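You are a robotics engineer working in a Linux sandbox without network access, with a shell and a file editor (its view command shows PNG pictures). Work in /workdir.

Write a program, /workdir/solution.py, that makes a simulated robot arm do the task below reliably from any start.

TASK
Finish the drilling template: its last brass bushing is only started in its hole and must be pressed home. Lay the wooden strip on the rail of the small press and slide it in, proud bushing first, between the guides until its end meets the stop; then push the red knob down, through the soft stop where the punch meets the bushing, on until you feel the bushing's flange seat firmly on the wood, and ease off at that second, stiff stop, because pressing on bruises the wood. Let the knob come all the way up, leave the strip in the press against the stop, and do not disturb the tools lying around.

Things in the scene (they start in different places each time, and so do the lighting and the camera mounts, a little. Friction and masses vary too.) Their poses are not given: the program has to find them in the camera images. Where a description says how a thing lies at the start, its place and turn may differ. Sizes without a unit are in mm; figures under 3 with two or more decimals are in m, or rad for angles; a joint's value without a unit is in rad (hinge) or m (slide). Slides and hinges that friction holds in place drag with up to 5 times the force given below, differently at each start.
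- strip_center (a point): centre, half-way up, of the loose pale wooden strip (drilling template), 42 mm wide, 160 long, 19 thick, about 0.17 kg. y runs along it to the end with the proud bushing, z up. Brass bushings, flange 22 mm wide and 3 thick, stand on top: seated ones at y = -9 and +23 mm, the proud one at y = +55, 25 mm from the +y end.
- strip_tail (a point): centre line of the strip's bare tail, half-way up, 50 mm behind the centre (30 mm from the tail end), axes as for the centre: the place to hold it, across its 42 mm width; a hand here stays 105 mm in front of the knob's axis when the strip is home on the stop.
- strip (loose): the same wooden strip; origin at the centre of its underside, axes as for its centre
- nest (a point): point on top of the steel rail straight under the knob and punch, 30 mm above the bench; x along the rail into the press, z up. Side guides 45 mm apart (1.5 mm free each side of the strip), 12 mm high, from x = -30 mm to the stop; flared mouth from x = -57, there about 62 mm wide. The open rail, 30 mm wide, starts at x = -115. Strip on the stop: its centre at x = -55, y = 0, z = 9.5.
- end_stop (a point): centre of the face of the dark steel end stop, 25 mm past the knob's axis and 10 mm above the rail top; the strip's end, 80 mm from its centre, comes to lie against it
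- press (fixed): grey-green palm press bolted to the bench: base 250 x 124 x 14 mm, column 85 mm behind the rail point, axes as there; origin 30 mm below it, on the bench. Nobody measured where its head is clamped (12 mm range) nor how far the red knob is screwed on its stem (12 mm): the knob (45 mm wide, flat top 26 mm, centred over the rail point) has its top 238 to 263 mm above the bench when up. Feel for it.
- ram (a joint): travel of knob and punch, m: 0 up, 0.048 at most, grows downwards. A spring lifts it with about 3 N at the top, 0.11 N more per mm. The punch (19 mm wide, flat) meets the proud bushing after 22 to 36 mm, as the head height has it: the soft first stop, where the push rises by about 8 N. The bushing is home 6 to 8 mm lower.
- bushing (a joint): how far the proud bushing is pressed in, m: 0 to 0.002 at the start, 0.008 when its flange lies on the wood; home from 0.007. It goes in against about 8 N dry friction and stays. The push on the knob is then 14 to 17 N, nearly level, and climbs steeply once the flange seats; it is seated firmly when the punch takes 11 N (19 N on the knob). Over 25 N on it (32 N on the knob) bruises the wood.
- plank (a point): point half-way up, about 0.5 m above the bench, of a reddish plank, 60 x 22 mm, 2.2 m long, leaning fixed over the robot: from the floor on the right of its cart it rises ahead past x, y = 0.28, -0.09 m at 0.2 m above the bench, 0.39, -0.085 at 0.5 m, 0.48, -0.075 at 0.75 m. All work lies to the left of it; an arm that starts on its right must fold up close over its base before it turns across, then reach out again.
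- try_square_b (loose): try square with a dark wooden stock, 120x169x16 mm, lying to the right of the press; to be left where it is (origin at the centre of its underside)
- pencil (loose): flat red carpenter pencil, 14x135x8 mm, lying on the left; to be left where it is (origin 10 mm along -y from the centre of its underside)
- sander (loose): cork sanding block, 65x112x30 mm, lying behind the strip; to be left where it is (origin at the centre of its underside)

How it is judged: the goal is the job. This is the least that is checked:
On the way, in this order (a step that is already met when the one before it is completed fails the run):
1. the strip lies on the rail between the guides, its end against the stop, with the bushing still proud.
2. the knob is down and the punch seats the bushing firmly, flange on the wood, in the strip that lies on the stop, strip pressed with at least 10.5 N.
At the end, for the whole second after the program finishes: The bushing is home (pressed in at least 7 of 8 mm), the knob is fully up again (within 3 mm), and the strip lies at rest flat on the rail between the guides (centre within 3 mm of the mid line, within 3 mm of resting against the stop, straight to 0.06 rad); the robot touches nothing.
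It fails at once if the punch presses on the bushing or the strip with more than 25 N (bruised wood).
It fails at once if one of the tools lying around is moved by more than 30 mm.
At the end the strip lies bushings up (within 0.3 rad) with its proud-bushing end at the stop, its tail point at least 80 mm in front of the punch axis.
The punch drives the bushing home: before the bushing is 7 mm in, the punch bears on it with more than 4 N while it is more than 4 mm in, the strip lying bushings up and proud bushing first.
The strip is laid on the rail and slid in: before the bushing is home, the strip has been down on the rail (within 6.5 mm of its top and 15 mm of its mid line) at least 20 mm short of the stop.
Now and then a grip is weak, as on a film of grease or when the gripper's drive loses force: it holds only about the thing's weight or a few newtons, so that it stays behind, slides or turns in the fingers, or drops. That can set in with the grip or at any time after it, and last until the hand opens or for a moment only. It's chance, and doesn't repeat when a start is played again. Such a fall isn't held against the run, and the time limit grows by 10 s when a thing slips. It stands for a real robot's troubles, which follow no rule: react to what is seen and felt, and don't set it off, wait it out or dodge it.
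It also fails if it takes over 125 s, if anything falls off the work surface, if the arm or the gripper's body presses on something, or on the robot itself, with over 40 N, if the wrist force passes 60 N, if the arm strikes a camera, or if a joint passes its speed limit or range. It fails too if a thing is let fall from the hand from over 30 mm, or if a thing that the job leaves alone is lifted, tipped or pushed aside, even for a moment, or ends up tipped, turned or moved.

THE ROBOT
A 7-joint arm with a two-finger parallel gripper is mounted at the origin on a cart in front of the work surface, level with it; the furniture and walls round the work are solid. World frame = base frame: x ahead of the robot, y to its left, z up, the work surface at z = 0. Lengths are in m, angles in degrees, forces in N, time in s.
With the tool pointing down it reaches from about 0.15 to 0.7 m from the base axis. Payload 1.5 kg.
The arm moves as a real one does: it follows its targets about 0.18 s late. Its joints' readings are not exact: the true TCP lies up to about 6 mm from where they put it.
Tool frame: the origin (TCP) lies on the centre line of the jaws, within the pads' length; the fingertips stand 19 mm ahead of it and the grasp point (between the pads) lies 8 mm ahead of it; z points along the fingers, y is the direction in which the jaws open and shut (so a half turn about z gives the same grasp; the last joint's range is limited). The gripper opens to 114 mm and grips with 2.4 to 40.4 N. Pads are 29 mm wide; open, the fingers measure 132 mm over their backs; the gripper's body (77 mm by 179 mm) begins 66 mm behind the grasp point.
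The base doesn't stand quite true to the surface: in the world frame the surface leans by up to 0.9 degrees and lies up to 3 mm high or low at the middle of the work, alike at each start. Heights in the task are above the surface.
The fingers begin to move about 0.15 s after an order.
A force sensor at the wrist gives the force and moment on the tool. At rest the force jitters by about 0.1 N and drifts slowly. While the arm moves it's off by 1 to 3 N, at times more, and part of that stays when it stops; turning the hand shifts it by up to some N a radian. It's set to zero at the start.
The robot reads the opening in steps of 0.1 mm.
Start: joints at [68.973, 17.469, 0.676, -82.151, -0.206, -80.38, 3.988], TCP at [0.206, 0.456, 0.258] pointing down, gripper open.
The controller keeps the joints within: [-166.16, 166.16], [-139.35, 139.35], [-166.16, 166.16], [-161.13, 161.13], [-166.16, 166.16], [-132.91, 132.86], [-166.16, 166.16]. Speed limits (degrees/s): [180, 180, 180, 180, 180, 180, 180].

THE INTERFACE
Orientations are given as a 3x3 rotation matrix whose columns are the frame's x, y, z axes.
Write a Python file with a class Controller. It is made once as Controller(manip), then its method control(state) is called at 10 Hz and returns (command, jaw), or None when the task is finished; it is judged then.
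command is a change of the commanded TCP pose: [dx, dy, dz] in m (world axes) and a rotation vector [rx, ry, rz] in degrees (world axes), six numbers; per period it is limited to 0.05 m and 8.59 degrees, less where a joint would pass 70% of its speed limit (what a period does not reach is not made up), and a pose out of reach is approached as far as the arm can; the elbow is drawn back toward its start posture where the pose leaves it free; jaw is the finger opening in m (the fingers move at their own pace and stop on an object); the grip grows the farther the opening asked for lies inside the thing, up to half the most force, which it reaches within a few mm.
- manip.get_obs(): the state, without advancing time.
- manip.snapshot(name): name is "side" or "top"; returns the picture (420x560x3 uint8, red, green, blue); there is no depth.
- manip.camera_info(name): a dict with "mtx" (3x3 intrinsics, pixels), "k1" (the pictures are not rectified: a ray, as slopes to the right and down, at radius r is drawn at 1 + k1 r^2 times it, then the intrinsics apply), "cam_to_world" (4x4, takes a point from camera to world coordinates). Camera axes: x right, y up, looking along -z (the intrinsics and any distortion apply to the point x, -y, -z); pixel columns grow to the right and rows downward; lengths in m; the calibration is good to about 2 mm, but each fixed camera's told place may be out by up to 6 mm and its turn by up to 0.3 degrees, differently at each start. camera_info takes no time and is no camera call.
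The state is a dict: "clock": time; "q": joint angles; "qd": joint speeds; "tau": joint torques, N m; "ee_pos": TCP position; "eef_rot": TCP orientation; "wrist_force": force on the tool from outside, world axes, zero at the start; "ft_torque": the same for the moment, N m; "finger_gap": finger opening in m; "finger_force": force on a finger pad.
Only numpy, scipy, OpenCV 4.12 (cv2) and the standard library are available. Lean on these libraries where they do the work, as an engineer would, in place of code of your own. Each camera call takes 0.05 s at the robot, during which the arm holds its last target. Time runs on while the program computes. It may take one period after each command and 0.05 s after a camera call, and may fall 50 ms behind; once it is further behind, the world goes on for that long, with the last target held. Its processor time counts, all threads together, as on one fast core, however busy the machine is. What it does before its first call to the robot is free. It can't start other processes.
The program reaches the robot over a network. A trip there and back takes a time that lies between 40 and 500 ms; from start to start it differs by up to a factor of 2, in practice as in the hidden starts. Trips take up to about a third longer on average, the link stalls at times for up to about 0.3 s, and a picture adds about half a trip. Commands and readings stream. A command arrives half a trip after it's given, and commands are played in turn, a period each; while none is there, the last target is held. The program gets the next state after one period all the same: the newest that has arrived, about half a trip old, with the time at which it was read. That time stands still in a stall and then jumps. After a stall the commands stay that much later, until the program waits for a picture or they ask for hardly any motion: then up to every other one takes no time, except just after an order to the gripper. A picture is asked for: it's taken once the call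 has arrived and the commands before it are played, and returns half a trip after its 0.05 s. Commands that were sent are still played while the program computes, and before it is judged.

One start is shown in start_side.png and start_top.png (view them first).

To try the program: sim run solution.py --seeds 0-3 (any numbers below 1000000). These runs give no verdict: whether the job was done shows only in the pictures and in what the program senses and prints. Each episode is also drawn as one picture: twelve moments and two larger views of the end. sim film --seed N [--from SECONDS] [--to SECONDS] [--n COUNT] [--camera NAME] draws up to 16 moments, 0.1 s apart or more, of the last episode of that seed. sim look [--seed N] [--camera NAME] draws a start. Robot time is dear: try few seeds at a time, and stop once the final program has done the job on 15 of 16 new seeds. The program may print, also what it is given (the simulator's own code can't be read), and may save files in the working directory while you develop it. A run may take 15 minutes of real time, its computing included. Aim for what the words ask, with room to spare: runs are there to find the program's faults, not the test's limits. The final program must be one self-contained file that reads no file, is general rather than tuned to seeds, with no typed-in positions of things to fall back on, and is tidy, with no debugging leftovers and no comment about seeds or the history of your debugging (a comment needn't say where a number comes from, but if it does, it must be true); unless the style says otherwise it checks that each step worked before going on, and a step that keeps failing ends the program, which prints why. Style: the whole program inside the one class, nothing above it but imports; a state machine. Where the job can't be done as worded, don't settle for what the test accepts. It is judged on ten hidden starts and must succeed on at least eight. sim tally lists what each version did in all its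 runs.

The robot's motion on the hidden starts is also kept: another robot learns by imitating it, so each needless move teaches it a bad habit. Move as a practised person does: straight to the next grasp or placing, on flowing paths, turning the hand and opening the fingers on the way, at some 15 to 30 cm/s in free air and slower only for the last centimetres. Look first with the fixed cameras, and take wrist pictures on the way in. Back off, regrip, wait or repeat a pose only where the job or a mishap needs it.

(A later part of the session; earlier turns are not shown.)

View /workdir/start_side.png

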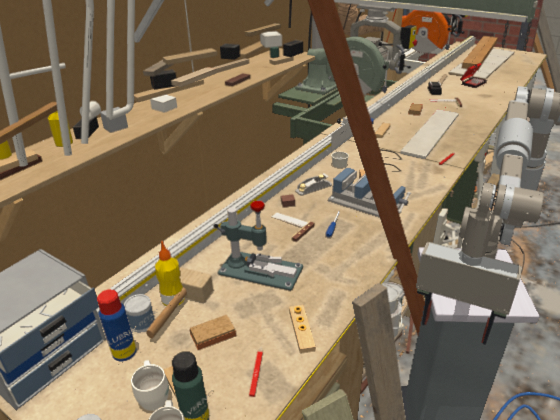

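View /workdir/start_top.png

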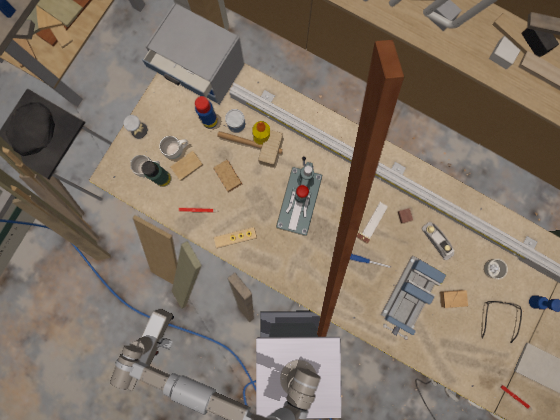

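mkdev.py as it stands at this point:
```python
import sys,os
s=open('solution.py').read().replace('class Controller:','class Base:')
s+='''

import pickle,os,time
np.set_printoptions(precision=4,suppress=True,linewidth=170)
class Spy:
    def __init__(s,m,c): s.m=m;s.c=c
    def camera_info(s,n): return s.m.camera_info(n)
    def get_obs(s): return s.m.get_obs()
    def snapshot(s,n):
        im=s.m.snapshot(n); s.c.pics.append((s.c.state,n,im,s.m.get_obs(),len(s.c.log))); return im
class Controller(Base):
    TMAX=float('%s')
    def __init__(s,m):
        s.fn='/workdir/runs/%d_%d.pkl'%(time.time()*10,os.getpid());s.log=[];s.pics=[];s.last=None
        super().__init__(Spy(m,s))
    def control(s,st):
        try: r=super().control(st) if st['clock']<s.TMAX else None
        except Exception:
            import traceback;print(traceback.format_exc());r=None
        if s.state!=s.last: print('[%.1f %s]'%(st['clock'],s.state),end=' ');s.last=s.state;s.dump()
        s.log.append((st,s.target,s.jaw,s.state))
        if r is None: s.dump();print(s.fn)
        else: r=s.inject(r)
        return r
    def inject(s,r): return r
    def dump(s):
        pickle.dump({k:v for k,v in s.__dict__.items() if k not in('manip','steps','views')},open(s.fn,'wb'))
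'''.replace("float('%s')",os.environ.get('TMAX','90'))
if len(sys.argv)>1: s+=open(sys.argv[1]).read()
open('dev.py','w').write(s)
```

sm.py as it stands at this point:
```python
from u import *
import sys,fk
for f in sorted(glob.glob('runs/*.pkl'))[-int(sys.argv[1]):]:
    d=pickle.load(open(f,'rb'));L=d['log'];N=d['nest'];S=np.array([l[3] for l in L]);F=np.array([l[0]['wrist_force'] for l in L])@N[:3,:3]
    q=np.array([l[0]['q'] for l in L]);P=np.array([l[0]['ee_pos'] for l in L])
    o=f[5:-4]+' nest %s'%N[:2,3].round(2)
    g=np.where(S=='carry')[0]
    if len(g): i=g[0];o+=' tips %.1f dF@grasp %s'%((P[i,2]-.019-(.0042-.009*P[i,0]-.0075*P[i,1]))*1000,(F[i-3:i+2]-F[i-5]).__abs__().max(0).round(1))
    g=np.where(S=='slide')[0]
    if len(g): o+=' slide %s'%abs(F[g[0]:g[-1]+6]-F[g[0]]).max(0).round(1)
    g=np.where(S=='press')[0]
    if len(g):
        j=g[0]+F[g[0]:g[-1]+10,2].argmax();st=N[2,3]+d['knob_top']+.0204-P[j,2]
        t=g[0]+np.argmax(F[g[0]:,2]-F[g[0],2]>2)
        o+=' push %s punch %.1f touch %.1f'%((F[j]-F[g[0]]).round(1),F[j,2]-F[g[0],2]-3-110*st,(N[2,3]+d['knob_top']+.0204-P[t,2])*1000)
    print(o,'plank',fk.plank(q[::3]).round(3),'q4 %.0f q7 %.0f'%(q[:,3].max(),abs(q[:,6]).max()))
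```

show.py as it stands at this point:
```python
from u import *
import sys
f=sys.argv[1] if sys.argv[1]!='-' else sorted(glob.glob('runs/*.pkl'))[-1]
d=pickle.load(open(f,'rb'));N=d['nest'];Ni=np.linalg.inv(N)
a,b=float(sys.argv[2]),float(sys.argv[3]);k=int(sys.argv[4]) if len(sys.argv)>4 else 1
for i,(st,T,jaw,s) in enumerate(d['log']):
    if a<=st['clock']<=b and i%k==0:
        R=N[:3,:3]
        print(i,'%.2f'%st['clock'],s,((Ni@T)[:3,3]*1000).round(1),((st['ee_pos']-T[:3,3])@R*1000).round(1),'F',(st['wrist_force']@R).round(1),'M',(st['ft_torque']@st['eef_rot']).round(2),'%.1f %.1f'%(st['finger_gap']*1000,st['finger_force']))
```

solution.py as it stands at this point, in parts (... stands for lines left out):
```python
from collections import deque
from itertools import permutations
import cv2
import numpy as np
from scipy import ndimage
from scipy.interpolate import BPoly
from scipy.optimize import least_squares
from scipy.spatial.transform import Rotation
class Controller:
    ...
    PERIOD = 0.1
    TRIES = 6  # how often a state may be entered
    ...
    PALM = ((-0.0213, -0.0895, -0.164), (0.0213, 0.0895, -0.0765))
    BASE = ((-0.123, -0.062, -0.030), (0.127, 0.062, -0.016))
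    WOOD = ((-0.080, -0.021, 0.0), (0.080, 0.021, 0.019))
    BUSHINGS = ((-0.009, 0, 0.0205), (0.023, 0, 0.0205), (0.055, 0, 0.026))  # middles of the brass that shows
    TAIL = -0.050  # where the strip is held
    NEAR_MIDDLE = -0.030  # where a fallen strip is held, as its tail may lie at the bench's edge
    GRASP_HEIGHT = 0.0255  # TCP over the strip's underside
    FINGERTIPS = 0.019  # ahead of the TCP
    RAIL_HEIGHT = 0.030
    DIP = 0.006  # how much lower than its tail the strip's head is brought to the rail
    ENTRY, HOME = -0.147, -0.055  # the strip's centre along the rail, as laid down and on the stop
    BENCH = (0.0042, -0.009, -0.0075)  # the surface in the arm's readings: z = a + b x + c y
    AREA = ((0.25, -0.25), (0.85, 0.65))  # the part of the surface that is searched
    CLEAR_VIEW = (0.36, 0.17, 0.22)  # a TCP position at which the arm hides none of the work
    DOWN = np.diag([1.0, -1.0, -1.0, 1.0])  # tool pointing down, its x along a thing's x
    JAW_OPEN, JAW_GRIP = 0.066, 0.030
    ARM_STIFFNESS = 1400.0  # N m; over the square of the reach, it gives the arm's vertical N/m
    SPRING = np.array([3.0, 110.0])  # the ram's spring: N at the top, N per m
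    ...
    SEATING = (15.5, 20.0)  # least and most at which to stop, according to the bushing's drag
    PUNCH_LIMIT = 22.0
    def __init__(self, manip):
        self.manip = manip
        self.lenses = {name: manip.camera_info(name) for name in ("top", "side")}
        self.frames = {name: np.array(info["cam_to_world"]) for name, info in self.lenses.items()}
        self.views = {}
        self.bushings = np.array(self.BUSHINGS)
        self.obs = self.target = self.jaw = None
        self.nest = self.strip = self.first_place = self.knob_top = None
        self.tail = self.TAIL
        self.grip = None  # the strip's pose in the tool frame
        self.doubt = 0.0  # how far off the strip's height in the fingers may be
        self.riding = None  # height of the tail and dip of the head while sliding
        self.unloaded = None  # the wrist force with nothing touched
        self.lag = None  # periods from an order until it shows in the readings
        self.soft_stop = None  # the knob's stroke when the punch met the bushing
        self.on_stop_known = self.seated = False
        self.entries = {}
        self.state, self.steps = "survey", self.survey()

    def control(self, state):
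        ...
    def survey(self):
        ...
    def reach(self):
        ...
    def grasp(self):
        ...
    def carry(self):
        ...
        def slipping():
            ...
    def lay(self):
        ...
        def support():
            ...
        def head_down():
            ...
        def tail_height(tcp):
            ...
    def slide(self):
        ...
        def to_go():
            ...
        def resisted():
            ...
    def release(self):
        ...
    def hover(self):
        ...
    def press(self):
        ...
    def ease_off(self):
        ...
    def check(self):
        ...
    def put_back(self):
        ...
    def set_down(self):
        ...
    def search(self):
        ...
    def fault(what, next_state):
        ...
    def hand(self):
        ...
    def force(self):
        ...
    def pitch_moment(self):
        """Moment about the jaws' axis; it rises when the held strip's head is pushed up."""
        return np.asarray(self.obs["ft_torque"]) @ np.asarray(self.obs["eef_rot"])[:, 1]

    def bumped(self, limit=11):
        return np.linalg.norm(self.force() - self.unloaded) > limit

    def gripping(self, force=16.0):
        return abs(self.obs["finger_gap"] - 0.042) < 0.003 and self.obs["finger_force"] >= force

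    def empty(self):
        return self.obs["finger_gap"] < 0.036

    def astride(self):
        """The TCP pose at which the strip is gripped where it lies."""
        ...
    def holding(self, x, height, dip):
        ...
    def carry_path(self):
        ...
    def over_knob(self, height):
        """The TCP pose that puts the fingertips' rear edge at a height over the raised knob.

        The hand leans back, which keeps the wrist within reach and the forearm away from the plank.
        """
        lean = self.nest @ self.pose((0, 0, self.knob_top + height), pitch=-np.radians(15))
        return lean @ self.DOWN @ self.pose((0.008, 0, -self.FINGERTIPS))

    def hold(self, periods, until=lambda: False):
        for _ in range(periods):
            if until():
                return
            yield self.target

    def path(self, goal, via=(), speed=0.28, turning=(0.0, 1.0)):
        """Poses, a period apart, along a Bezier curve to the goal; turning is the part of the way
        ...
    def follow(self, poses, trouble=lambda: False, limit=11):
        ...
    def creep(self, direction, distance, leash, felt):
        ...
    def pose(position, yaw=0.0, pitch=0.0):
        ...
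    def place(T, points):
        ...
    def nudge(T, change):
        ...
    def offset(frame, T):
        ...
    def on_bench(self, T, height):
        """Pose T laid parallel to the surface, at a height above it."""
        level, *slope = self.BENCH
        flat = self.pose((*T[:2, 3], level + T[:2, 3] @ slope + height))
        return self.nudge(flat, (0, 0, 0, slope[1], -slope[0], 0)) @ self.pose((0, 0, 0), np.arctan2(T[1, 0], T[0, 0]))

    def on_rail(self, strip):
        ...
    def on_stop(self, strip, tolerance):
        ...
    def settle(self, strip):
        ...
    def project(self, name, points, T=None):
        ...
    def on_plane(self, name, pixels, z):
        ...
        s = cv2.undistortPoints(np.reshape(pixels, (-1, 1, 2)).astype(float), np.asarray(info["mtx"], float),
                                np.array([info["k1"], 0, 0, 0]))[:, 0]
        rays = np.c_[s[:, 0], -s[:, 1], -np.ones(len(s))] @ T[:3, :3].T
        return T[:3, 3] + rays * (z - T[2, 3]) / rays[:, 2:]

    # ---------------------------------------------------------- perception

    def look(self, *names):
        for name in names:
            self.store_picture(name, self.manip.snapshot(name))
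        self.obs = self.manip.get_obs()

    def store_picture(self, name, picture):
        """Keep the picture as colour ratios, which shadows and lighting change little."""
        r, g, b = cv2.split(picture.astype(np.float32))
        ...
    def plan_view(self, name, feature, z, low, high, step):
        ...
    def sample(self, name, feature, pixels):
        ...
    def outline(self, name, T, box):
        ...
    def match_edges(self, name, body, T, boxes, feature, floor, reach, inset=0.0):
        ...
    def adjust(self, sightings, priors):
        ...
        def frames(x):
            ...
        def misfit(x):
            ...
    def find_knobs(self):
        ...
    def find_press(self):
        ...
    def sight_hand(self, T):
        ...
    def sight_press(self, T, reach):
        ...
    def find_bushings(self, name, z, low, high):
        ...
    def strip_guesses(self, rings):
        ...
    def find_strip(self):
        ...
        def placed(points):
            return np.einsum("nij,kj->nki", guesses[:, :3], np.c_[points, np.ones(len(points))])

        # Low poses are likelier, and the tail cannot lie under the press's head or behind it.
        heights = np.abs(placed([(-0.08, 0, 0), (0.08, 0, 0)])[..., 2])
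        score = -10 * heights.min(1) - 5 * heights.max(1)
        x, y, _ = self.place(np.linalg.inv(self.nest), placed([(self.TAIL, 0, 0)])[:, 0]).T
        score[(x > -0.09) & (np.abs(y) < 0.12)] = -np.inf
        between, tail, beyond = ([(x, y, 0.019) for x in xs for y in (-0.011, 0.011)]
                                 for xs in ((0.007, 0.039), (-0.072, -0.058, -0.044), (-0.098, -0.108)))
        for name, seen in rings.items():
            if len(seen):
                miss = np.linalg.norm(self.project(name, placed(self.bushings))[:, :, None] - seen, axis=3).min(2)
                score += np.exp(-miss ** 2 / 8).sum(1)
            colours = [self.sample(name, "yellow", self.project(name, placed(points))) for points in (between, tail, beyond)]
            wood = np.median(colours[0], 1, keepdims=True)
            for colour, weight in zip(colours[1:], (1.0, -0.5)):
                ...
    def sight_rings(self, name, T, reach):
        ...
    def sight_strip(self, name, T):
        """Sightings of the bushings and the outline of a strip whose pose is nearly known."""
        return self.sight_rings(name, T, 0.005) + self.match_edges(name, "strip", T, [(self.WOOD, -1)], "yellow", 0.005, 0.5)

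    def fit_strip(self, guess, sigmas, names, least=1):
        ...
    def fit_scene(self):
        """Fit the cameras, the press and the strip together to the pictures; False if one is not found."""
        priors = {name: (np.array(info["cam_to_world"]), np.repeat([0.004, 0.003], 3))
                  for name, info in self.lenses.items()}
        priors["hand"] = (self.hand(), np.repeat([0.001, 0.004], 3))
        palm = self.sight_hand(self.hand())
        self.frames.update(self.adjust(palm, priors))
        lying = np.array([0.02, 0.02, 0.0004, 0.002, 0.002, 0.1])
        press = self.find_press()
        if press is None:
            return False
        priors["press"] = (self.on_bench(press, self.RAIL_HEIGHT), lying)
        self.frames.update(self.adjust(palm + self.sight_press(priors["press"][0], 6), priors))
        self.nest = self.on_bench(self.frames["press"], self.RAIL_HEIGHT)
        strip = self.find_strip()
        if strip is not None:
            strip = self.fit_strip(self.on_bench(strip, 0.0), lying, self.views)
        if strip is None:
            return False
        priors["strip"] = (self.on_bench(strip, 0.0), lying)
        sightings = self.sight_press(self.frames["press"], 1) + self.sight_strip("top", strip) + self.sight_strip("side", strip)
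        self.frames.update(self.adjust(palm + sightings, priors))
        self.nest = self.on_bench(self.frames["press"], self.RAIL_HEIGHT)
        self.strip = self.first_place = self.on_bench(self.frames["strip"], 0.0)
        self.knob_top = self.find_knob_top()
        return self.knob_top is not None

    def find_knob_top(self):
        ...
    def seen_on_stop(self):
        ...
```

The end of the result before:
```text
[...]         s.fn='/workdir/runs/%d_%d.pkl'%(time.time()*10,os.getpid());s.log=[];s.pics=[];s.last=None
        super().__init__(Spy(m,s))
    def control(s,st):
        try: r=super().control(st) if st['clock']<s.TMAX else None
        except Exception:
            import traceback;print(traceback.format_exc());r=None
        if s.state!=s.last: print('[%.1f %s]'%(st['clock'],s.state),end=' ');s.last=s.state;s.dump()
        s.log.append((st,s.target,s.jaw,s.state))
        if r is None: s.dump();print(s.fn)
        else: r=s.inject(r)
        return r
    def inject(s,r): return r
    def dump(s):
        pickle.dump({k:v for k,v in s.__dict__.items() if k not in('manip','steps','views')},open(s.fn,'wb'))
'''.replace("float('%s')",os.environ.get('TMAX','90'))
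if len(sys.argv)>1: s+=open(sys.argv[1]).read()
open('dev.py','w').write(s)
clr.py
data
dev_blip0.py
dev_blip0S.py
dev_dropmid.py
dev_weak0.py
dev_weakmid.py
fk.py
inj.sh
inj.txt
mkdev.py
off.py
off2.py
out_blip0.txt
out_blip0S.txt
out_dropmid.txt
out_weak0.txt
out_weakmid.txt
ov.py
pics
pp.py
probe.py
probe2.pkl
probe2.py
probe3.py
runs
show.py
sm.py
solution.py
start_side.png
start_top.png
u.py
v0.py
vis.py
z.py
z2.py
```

```bash
cd /workdir && cat inj.txt; sim tally | tail -40
```

```text
    MODE='@'
    SPOOF=MODE.endswith('S');MODE=MODE.rstrip('S')
    t0=None;over=False
    def active(s):
        if s.over: return False
        if s.t0 is None:
            n=sum(l[3]=='carry' for l in s.log);m=sum(l[3]=='slide' for l in s.log)
            go={'weak0':n>=1,'blip0':n>=2,'weakmid':n>=10,'blipmid':n>=9,'dropmid':n>=10,'droplate':n>=16,'dropend':m>=1,'weakslide':m>=2}[s.MODE]
            if go:s.t0=len(s.log)
            return go
        if s.jaw>0.05 or (s.MODE[:4]!='weak' and len(s.log)-s.t0>=4): s.over=True;s.t1=len(s.log);return False
        return True
    def inject(s,r): return (r[0],0.0445 if s.MODE[:4]=='drop' else 0.0421) if s.active() else r
    _c=control
    def control(s,st):
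        if s.SPOOF and s.t0 is not None and (not s.over or len(s.log)-s.t1<10) and s.jaw<0.05: st=dict(st,finger_force=20.0)
        return s._c(st)
versions 1-4: 15 runs
version 5, probe3.py: 1 runs, on seeds 0; peak wrist force 0 N, highest fall 0 mm, largest shift of a thing to be left alone 0 mm
version 6, dev.py: 1 runs, on seeds 0; peak wrist force 6 N, highest fall 0 mm, largest shift of a thing to be left alone 0 mm
version 7, dev.py: 1 runs, on seeds 0; peak wrist force 13 N, highest fall 0 mm, largest shift of a thing to be left alone 0 mm
version 8, dev.py: 1 runs, on seeds 0; peak wrist force 26 N, highest fall 0 mm, largest shift of a thing to be left alone 0 mm
version 9, dev.py: 4 runs, on seeds 1-4; peak wrist force 60 N, highest fall 0 mm, largest shift of a thing to be left alone 0 mm
version 10, dev.py: 4 runs, on seeds 3-6; peak wrist force 27 N, highest fall 0 mm, largest shift of a thing to be left alone 0 mm
version 11, dev_weak0.py: 1 runs, on seeds 1; peak wrist force 25 N, highest fall 2 mm, largest shift of a thing to be left alone 0 mm
version 12, dev_dropmid.py: 1 runs, on seeds 7; peak wrist force 2 N, highest fall 10 mm, largest shift of a thing to be left alone 0 mm
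version 13, dev.py: 4 runs, on seeds 7-10; peak wrist force 28 N, highest fall 4 mm, largest shift of a thing to be left alone 0 mm
version 14, dev_blip0.py: 1 runs, on seeds 8; peak wrist force 26 N, highest fall 1 mm, largest shift of a thing to be left alone 0 mm
version 15, dev_weakmid.py: 1 runs, on seeds 11; peak wrist force 26 N, highest fall 7 mm, largest shift of a thing to be left alone 0 mm
version 16, dev_blip0S.py: 1 runs, on seeds 12; peak wrist force 27 N, highest fall 2 mm, largest shift of a thing to be left alone 0 mm
The program as it stands hasn't run.
```

```bash
cd /workdir && cat > i_fake.txt <<'E'
    over=False
    _c=control
    def control(s,st):
        n=sum(l[3]=='carry' for l in s.log)
        if n>=9 and not s.over:
            if s.jaw>0.05: s.over=True
            else: st=dict(st,finger_force=10.0)
        return s._c(st)
E
TMAX=90 python3 mkdev.py i_fake.txt; mv dev.py dev_fake.py; sim run dev_fake.py --seeds 13; python3 sm.py 1; . inj.sh; inj weakslide 14; cat out_weakslide.txt; python3 sm.py 1
```

```text
seed 13: ran (30.02 s, 0.26 s of it while the program computed)
  peaks (forces smoothed over 0.04 s; joint_speed as a share of its limit): {'wrist_N': 26.05, 'joint_speed': 0.3}
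  printed:
    [0.0 survey] [0.4 reach] [4.6 grasp] [5.4 carry] Trouble: the strip slipped on the way.
    [6.3 put_back] back [  0.6   2.8   0.  -13.3] [8.4 reach] [9.4 grasp] [10.2 carry] held [ 1.6 -0.2] [12.4 lay] lay True 1.0 [5.2 1.9 1.2] [14.4 slide] stop 1.7 3.1 [17.3 release] [17.6 hover] home [-54.8   1.3  -0.3   1.4] [20.1 press] lag 7 soft 31.0 in 8.1 drag 12.1 punch 16.9 [26.6 ease_off] home [-54.7   1.3  -0.3   2. ] knob -1.0 Done: the bushing is home.
    [28.1 None] /workdir/runs/17992167568_2638.pkl
seed 13 drawn, picture: /workdir/pics/film_37_13.png
1 run
17992167568_2638 nest [0.68 0.09] tips 4.0 dF@grasp [0.4 0.5 1.9] slide [7.1 2.1 2.1] push [-8.6 -3.7 24.1] punch 16.8 touch 1.8 plank [0.24  0.177 0.283] q4 -48 q7 73
seed 14: ran (44.37 s, 0.38 s of it while the program computed)
  peaks (forces smoothed over 0.04 s; joint_speed as a share of its limit): {'wrist_N': 28.19, 'joint_speed': 0.39}
  printed:
    [0.0 survey] [0.4 reach] [5.1 grasp] [6.0 carry] held [ 4.3 -1.1] [8.7 lay] lay True 0.7 [5.  1.9 1. ] [10.5 slide] stop -11.9 0.1 [15.4 release] [15.7 hover] Trouble: the strip is not seen on the stop.
    [18.2 search] found [-151.2    1.7   -9.9    8.3] [-0.24  0.06  0.97] [21.1 reach] [24.5 grasp] [25.3 carry] held [ 1.9 -0.4] [26.7 lay] lay True 2.4 [10.4  6.7  3.4] [28.8 slide] stop 1.1 4.0 [31.7 release] [32.0 hover] home [-54.6   1.6  -0.5   4.9] [34.5 press] lag 6 soft 33.6 in 7.0 drag 12.2 punch 16.8 [40.8 ease_off] home [-54.7   1.5  -0.5   3.6] knob -1.4 Done: the bushing is home.
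    [42.3 None] /workdir/runs/17992168047_2668.pkl
seed 14 drawn, picture: /workdir/pics/film_38_14.png
1 run
17992168047_2668 nest [0.62 0.  ] tips 3.2 dF@grasp [0.7 0.5 0.9] slide [7.3 1.7 2.9] push [-12.5  -1.9  24.9] punch 17.4 touch 1.4 plank [0.22  0.118 0.148] q4 -68 q7 112
```

View /workdir/pics/film_38_14.png

```bash
cd /workdir && python3 show.py - 10.3 16 3; sim film --seed 14 --from 9.5 --to 28.5 --n 16 --camera side
```

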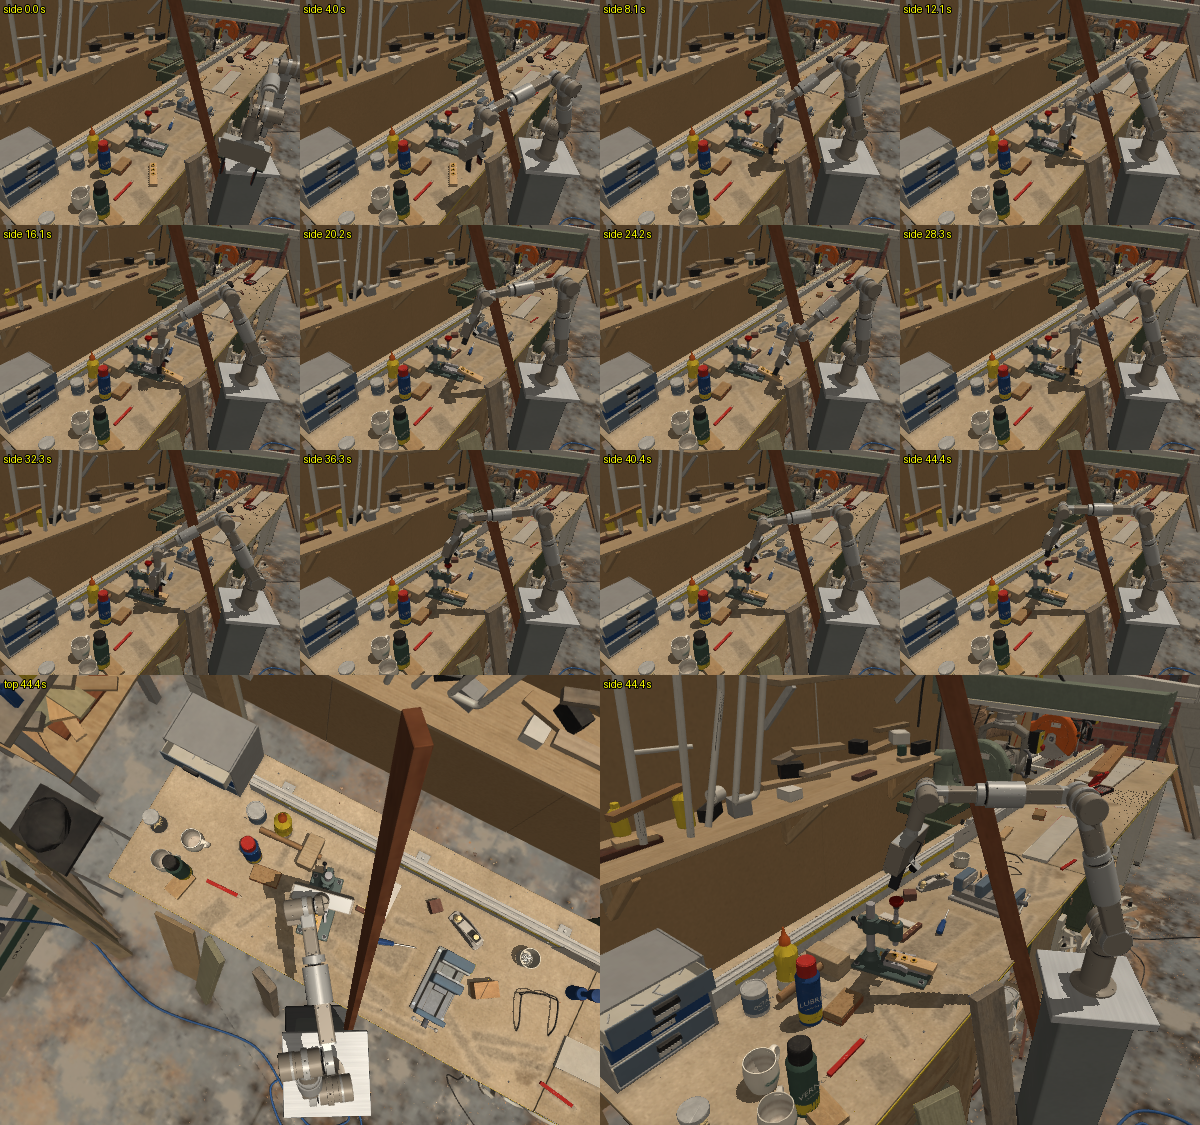

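```text
87 10.41 lay [-196.     0.    24.2] [0.8 0.7 4. ] F [-0.   0.  -1.5] M [-0.01 -0.01  0.01] 42.1 20.0
90 10.72 slide [-183.1    1.1   23.3] [-11.9  -0.5   2.7] F [ 0.4  0.2 -0.3] M [-0.04  0.21 -0.  ] 42.1 20.0
93 11.00 slide [-165.4    1.1   23.3] [-30.  -1.   1.] F [ 0.  -0.2  1. ] M [-0.13  0.31  0.06] 41.9 20.2
96 11.31 slide [-147.8    1.1   23.3] [-39.    2.3  -0.9] F [ 0.1 -0.2 -0.6] M [-0.03 -0.03  0.02] 42.1 0.6
99 11.63 slide [-130.2    1.1   23.3] [-35.1   0.4  -0.2] F [0.6 0.7 0.1] M [ 0.02  0.05 -0.01] 42.1 0.0
102 11.93 slide [-113.4    1.1   23.3] [-37.6  -0.3  -0. ] F [ 0.   0.5 -0.2] M [-0.07  0.01 -0.01] 42.1 0.2
105 12.23 slide [-108.2    1.1   23.3] [-23.1  -0.4   0.1] F [ 0.1  1.1 -0.3] M [-0.    0.05  0.01] 42.1 0.0
108 12.53 slide [-108.2    1.1   23.3] [-7.5 -0.3  0. ] F [ 0.5  0.2 -0.2] M [0.02 0.02 0.  ] 42.1 0.1
111 12.81 slide [-105.2    1.1   23.3] [-3.8 -0.2 -0.1] F [-0.3 -0.2  0.1] M [-0.07  0.    0.02] 42.1 0.1
114 13.11 slide [-102.3    1.1   23.3] [-6.   0.2 -0. ] F [-0.5  0.1  0.1] M [-0.05  0.   -0.  ] 42.1 0.1
117 13.41 slide [-100.     1.1   23.3] [-6.   0.4  0. ] F [-0.9  0.  -0.2] M [-0.06  0.01 -0.01] 42.1 0.1
120 13.72 slide [-97.    1.1  23.3] [-5.7  0.4  0. ] F [-0.3 -0.6 -0. ] M [-0.05 -0.   -0.  ] 42.1 0.1
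123 14.03 slide [-96.2   1.1  23.3] [-4.   0.4  0. ] F [-0.2  0.5 -0.2] M [-0.03  0.02 -0.01] 42.1 0.1
126 14.32 slide [-96.2   1.1  23.3] [-1.2  0.4  0. ] F [ 0.3  0.4 -0.5] M [-0.01  0.04  0.  ] 42.1 0.0
129 14.63 slide [-96.2   1.1  23.3] [-0.1  0.4  0. ] F [-0.  -0.  -0.5] M [-0.    0.04  0.  ] 42.1 0.0
132 14.90 slide [-96.2   1.1  23.3] [-0.   0.4  0. ] F [-0.1  0.  -0.2] M [-0.    0.05 -0.01] 42.1 0.0
135 15.21 slide [-96.2   1.1  23.3] [-0.   0.4  0. ] F [-0.1  0.1 -0.4] M [ 0.    0.03 -0.01] 42.1 0.0
138 15.53 release [-96.2   1.1  23.3] [-0.   0.4  0. ] F [ 0.   0.2 -0.2] M [ 0.01  0.04 -0.01] 42.1 0.0
141 15.79 hover [-96.3   1.   35.4] [  0.    0.5 -12. ] F [-0.1  0.1 -0.2] M [ 0.02  0.02 -0.  ] 42.1 0.1
picture: /workdir/pics/part_0_14.png
```

```bash
cd /workdir && cp solution.py sol_dbg.py && sed -i '/#DBG/d' solution.py && python3 - <<'E'
s=open('solution.py').read()
def rep(a,b):
    global s
    assert s.count(a)==1,a
    s=s.replace(a,b)
rep('''            colours = [self.sample(name, "yellow", self.project(name, placed(points))) for points in (between, tail, beyond)]
''','''            colours = [self.sample(name, "yellow", self.project(name, placed(points)))
                       for points in (between, tail, beyond)]
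''')
rep('''        return self.sight_rings(name, T, 0.005) + self.match_edges(name, "strip", T, [(self.WOOD, -1)], "yellow", 0.005, 0.5)
''','''        edges = self.match_edges(name, "strip", T, [(self.WOOD, -1)], "yellow", 0.005, 0.5)
        return self.sight_rings(name, T, 0.005) + edges
''')
rep('''        sightings = self.sight_press(self.frames["press"], 1) + self.sight_strip("top", strip) + self.sight_strip("side", strip)
        self.frames.update(self.adjust(palm + sightings, priors))
''','''        sightings = palm + self.sight_press(self.frames["press"], 1)
        sightings += self.sight_strip("top", strip) + self.sight_strip("side", strip)
        self.frames.update(self.adjust(sightings, priors))
''')
rep('''        return self.nudge(flat, (0, 0, 0, slope[1], -slope[0], 0)) @ self.pose((0, 0, 0), np.arctan2(T[1, 0], T[0, 0]))
''','''        yaw = np.arctan2(T[1, 0], T[0, 0])
        return self.nudge(flat, (0, 0, 0, slope[1], -slope[0], 0)) @ self.pose((0, 0, 0), yaw)
''')
rep('''        self.nest = self.on_bench(self.frames["press"], self.RAIL_HEIGHT)
        strip = self.find_strip()
''','''        self.nest = self.on_bench(self.frames["press"], self.RAIL_HEIGHT)  # near enough to guide the search
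        strip = self.find_strip()
''')
rep('''        self.views = {}
''','''        self.views = {}  # each camera's latest picture
''')
rep('''        self.frames = {name: np.array(info["cam_to_world"]) for name, info in self.lenses.items()}
''','''        self.frames = {name: np.array(info["cam_to_world"]) for name, info in self.lenses.items()}
''')
rep('''    def hold(self, periods, until=lambda: False):
''','''    def hold(self, periods, until=lambda: False):
        """Keep the target for some periods, or until a condition is met."""
''')
rep('''    def gripping(self, force=16.0):
''','''    def gripping(self, force=16.0):
        """Whether the fingers are the strip's width apart and press on it with at least this force."""
''')
rep('''    def look(self, *names):
''','''    def look(self, *names):
        """Take pictures, which waits until all orders are played, and bring the readings up to date."""
''')
open('solution.py','w').write(s)
E
awk 'length>120{print FILENAME": "FNR": "length}' solution.py; python3 -m pyflakes solution.py 2>&1 | head; grep -n -i -E "seed|debug|DBG" solution.py; wc -l solution.py; md5sum solution.py
sim run solution.py --seeds 100-103
```

```text
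770 solution.py
a04e6b25eecebd52229262ee94b22a52  solution.py
seed 100: ran (25.37 s, 0.28 s of it while the program computed)
  peaks (forces smoothed over 0.04 s; joint_speed as a share of its limit): {'wrist_N': 27.14, 'joint_speed': 0.34}
  printed:
    Done: the bushing is home.
seed 101: ran (27.42 s, 0.24 s of it while the program computed)
  peaks (forces smoothed over 0.04 s; joint_speed as a share of its limit): {'wrist_N': 27.44, 'joint_speed': 0.3}
  printed:
    Done: the bushing is home.
seed 102: ran (25.45 s, 0.28 s of it while the program computed)
  peaks (forces smoothed over 0.04 s; joint_speed as a share of its limit): {'wrist_N': 26.85, 'joint_speed': 0.26}
  printed:
    Done: the bushing is home.
seed 103: ran (23.42 s, 0.26 s of it while the program computed)
  peaks (forces smoothed over 0.04 s; joint_speed as a share of its limit): {'wrist_N': 25.76, 'joint_speed': 0.42}
  printed:
    Done: the bushing is home.
seed 100 drawn, picture: /workdir/pics/film_42_100.png
seed 101 drawn, picture: /workdir/pics/film_42_101.png
seed 102 drawn, picture: /workdir/pics/film_42_102.png
seed 103 drawn, picture: /workdir/pics/film_42_103.png
4 run
```

View /workdir/pics/film_42_100.png

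```bash
cd /workdir && sim run solution.py --seeds 104-107
```

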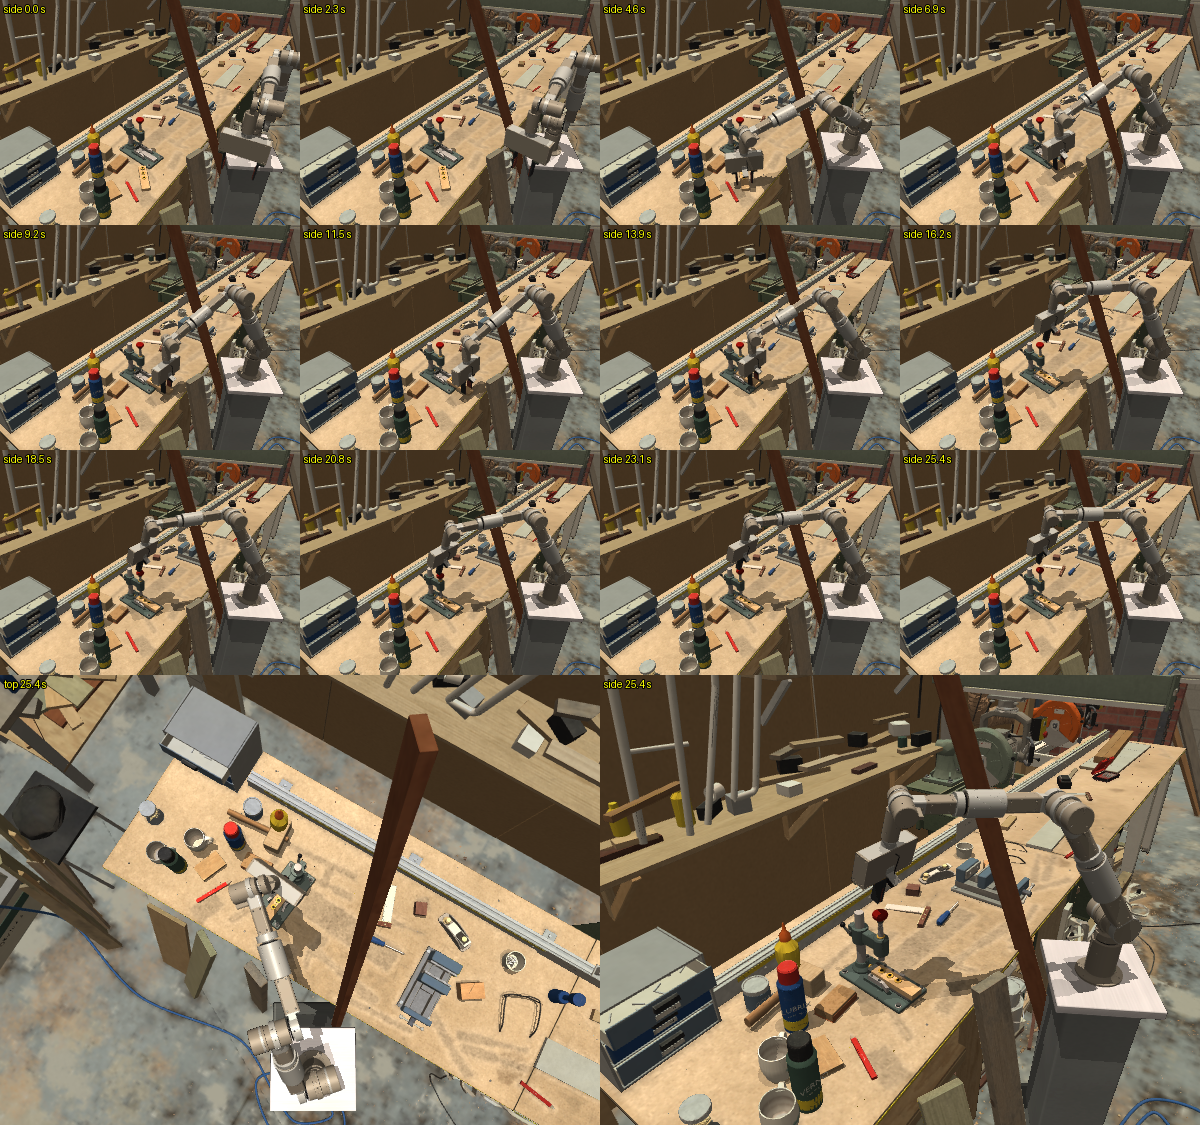

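```text
seed 104: ran (33.79 s, 0.34 s of it while the program computed)
  peaks (forces smoothed over 0.04 s; joint_speed as a share of its limit): {'wrist_N': 27.96, 'joint_speed': 0.3}
  printed:
    Trouble: the strip slipped on the way.
    Done: the bushing is home.
seed 105: ran (25.65 s, 0.28 s of it while the program computed)
  peaks (forces smoothed over 0.04 s; joint_speed as a share of its limit): {'wrist_N': 27.07, 'joint_speed': 0.28}
  printed:
    Done: the bushing is home.
seed 106: ran (24.45 s, 0.25 s of it while the program computed)
  peaks (forces smoothed over 0.04 s; joint_speed as a share of its limit): {'wrist_N': 27.91, 'joint_speed': 0.41}
  printed:
    Done: the bushing is home.
seed 107: ran (25.89 s, 0.23 s of it while the program computed)
  peaks (forces smoothed over 0.04 s; joint_speed as a share of its limit): {'wrist_N': 27.15, 'joint_speed': 0.34}
  printed:
    Done: the bushing is home.
seed 104 drawn, picture: /workdir/pics/film_46_104.png
seed 105 drawn, picture: /workdir/pics/film_46_105.png
seed 106 drawn, picture: /workdir/pics/film_46_106.png
seed 107 drawn, picture: /workdir/pics/film_46_107.png
4 run
```

View /workdir/pics/film_46_104.png

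```bash
cd /workdir && sim run solution.py --seeds 108-111
```

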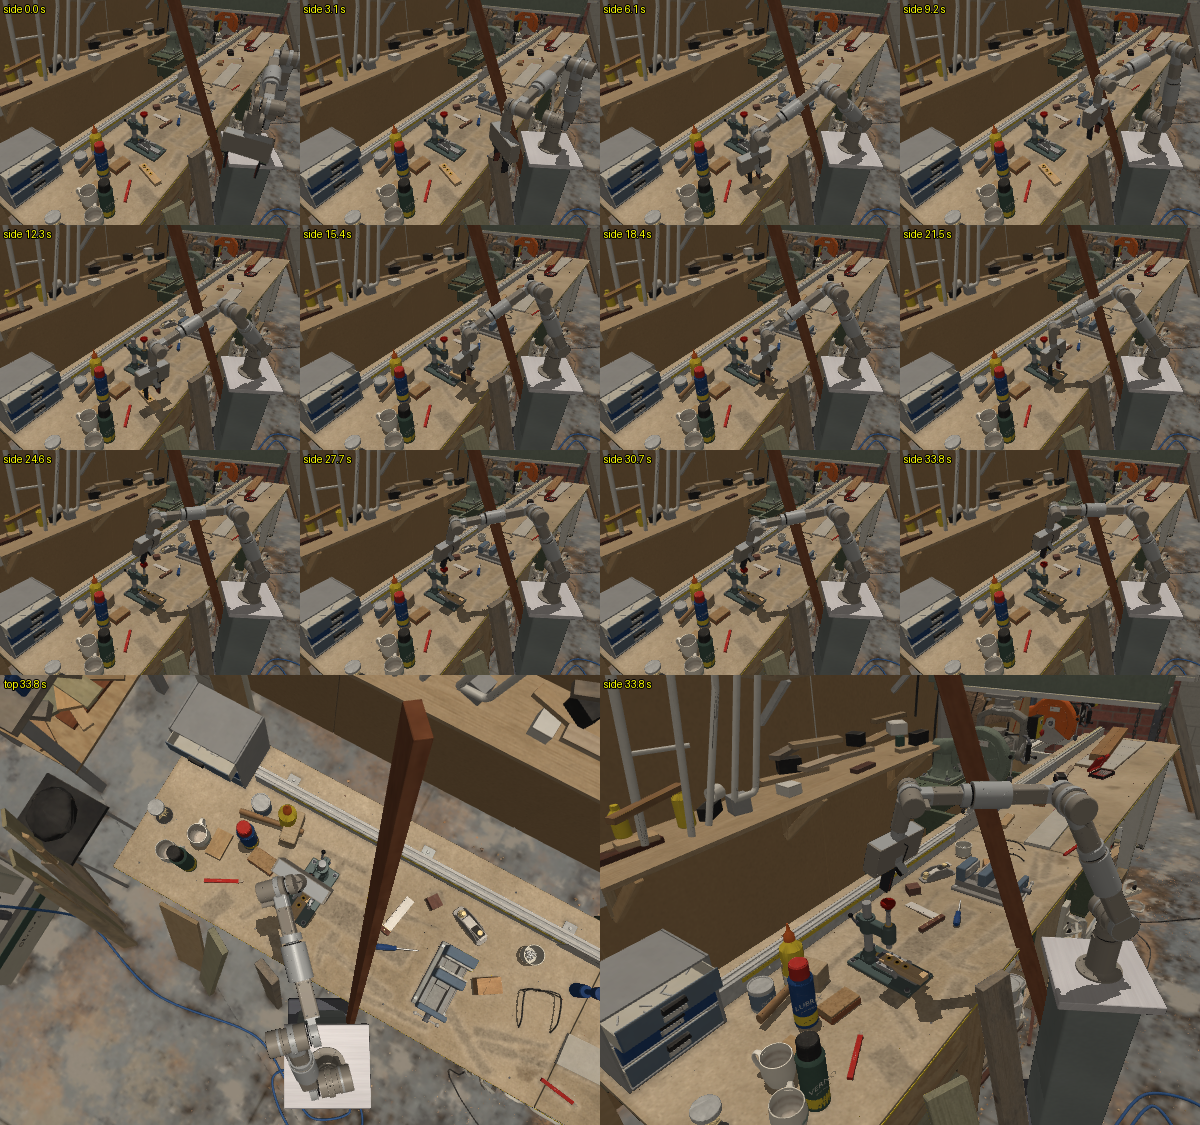

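```text
seed 108: ran (24.77 s, 0.25 s of it while the program computed)
  peaks (forces smoothed over 0.04 s; joint_speed as a share of its limit): {'wrist_N': 27.3, 'joint_speed': 0.29}
  printed:
    Done: the bushing is home.
seed 109: ran (24.37 s, 0.28 s of it while the program computed)
  peaks (forces smoothed over 0.04 s; joint_speed as a share of its limit): {'wrist_N': 26.96, 'joint_speed': 0.32}
  printed:
    Done: the bushing is home.
seed 110: ran (25.42 s, 0.27 s of it while the program computed)
  peaks (forces smoothed over 0.04 s; joint_speed as a share of its limit): {'wrist_N': 26.14, 'joint_speed': 0.33}
  printed:
    Done: the bushing is home.
seed 111: ran (27.95 s, 0.27 s of it while the program computed)
  peaks (forces smoothed over 0.04 s; joint_speed as a share of its limit): {'wrist_N': 27.89, 'joint_speed': 0.28}
  printed:
    Done: the bushing is home.
seed 108 drawn, picture: /workdir/pics/film_50_108.png
seed 109 drawn, picture: /workdir/pics/film_50_109.png
seed 110 drawn, picture: /workdir/pics/film_50_110.png
seed 111 drawn, picture: /workdir/pics/film_50_111.png
4 run
```

```bash
cd /workdir && sim run solution.py --seeds 112-115; sim tally | tail -6; md5sum solution.py
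python3 - <<'E'
import cv2,glob,numpy as np,re
fs=sorted([f for f in glob.glob('pics/film_*_1[01][0-9].png')],key=lambda f:f[-7:])
t=[]
for f in fs:
    im=cv2.imread(f)[675+170:675+350,600+205:600+385]
    im=cv2.resize(im,None,fx=2,fy=2,interpolation=cv2.INTER_CUBIC)
    cv2.putText(im,f[-7:-4],(5,22),0,0.7,(0,255,255),2);t.append(im)
print(len(t))
cv2.imwrite('pics/ends.png',np.vstack([np.hstack(t[i:i+4]) for i in range(0,16,4)]))
E
```

View /workdir/pics/ends.png

```text
seed 112: ran (33.32 s, 0.28 s of it while the program computed)
  peaks (forces smoothed over 0.04 s; joint_speed as a share of its limit): {'wrist_N': 28.2, 'joint_speed': 0.61}
  printed:
    Trouble: the strip slipped on the way.
    Done: the bushing is home.
seed 113: ran (25.92 s, 0.25 s of it while the program computed)
  peaks (forces smoothed over 0.04 s; joint_speed as a share of its limit): {'wrist_N': 27.44, 'joint_speed': 0.32}
  printed:
    Done: the bushing is home.
seed 114: ran (31.75 s, 0.37 s of it while the program computed)
  peaks (forces smoothed over 0.04 s; joint_speed as a share of its limit): {'wrist_N': 26.3, 'joint_speed': 0.29}
  printed:
    Trouble: the strip slipped on the way.
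    Done: the bushing is home.
seed 115: ran (27.35 s, 0.23 s of it while the program computed)
  peaks (forces smoothed over 0.04 s; joint_speed as a share of its limit): {'wrist_N': 27.72, 'joint_speed': 0.41}
  printed:
    Done: the bushing is home.
seed 112 drawn, picture: /workdir/pics/film_54_112.png
seed 113 drawn, picture: /workdir/pics/film_54_113.png
seed 114 drawn, picture: /workdir/pics/film_54_114.png
seed 115 drawn, picture: /workdir/pics/film_54_115.png
4 run
version 14, dev_blip0.py: 1 runs, on seeds 8; peak wrist force 26 N, highest fall 1 mm, largest shift of a thing to be left alone 0 mm
version 15, dev_weakmid.py: 1 runs, on seeds 11; peak wrist force 26 N, highest fall 7 mm, largest shift of a thing to be left alone 0 mm
version 16, dev_blip0S.py: 1 runs, on seeds 12; peak wrist force 27 N, highest fall 2 mm, largest shift of a thing to be left alone 0 mm
version 17, dev_fake.py: 1 runs, on seeds 13; peak wrist force 26 N, highest fall 2 mm, largest shift of a thing to be left alone 0 mm
version 18, dev_weakslide.py: 1 runs, on seeds 14; peak wrist force 28 N, highest fall 0 mm, largest shift of a thing to be left alone 0 mm
version 19, solution.py as it stands: 16 runs, on seeds 100-115; peak wrist force 28 N, highest fall 0 mm, largest shift of a thing to be left alone 0 mm
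a04e6b25eecebd52229262ee94b22a52  solution.py
16
```

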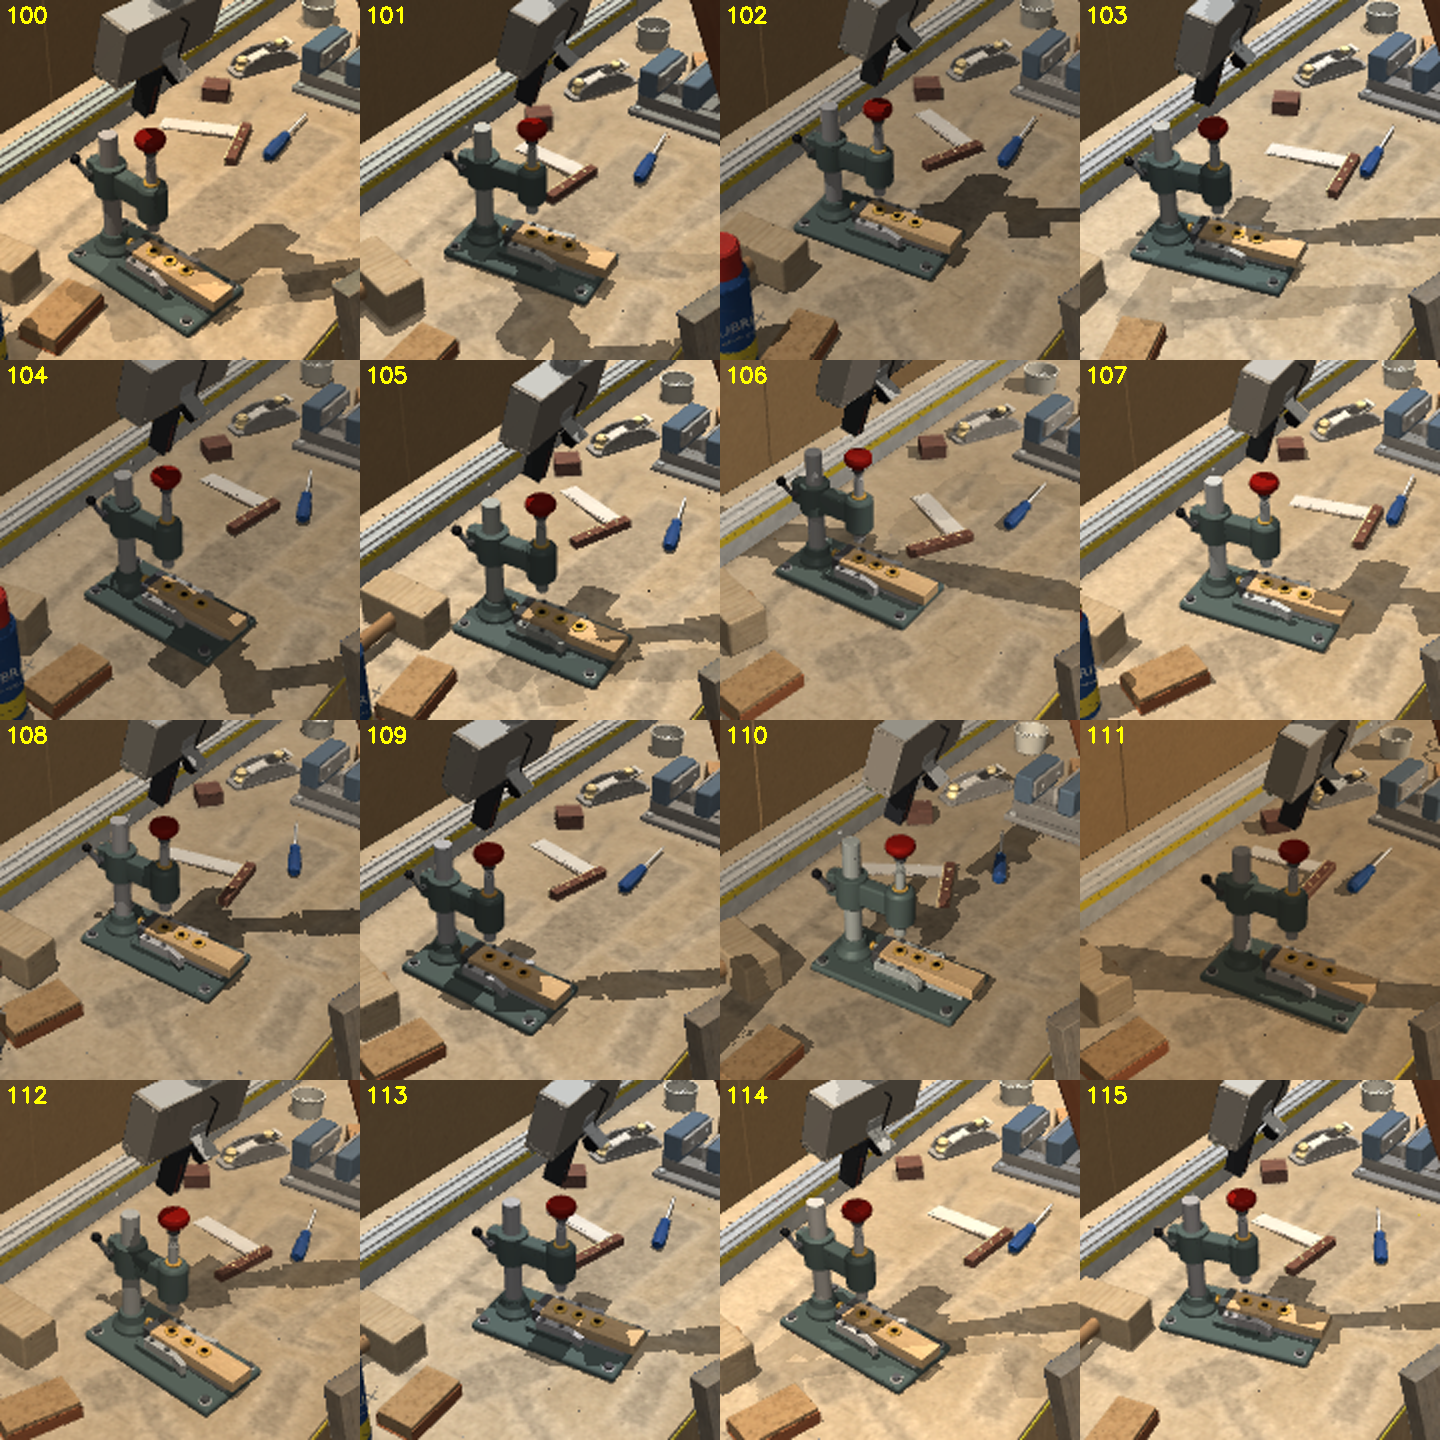

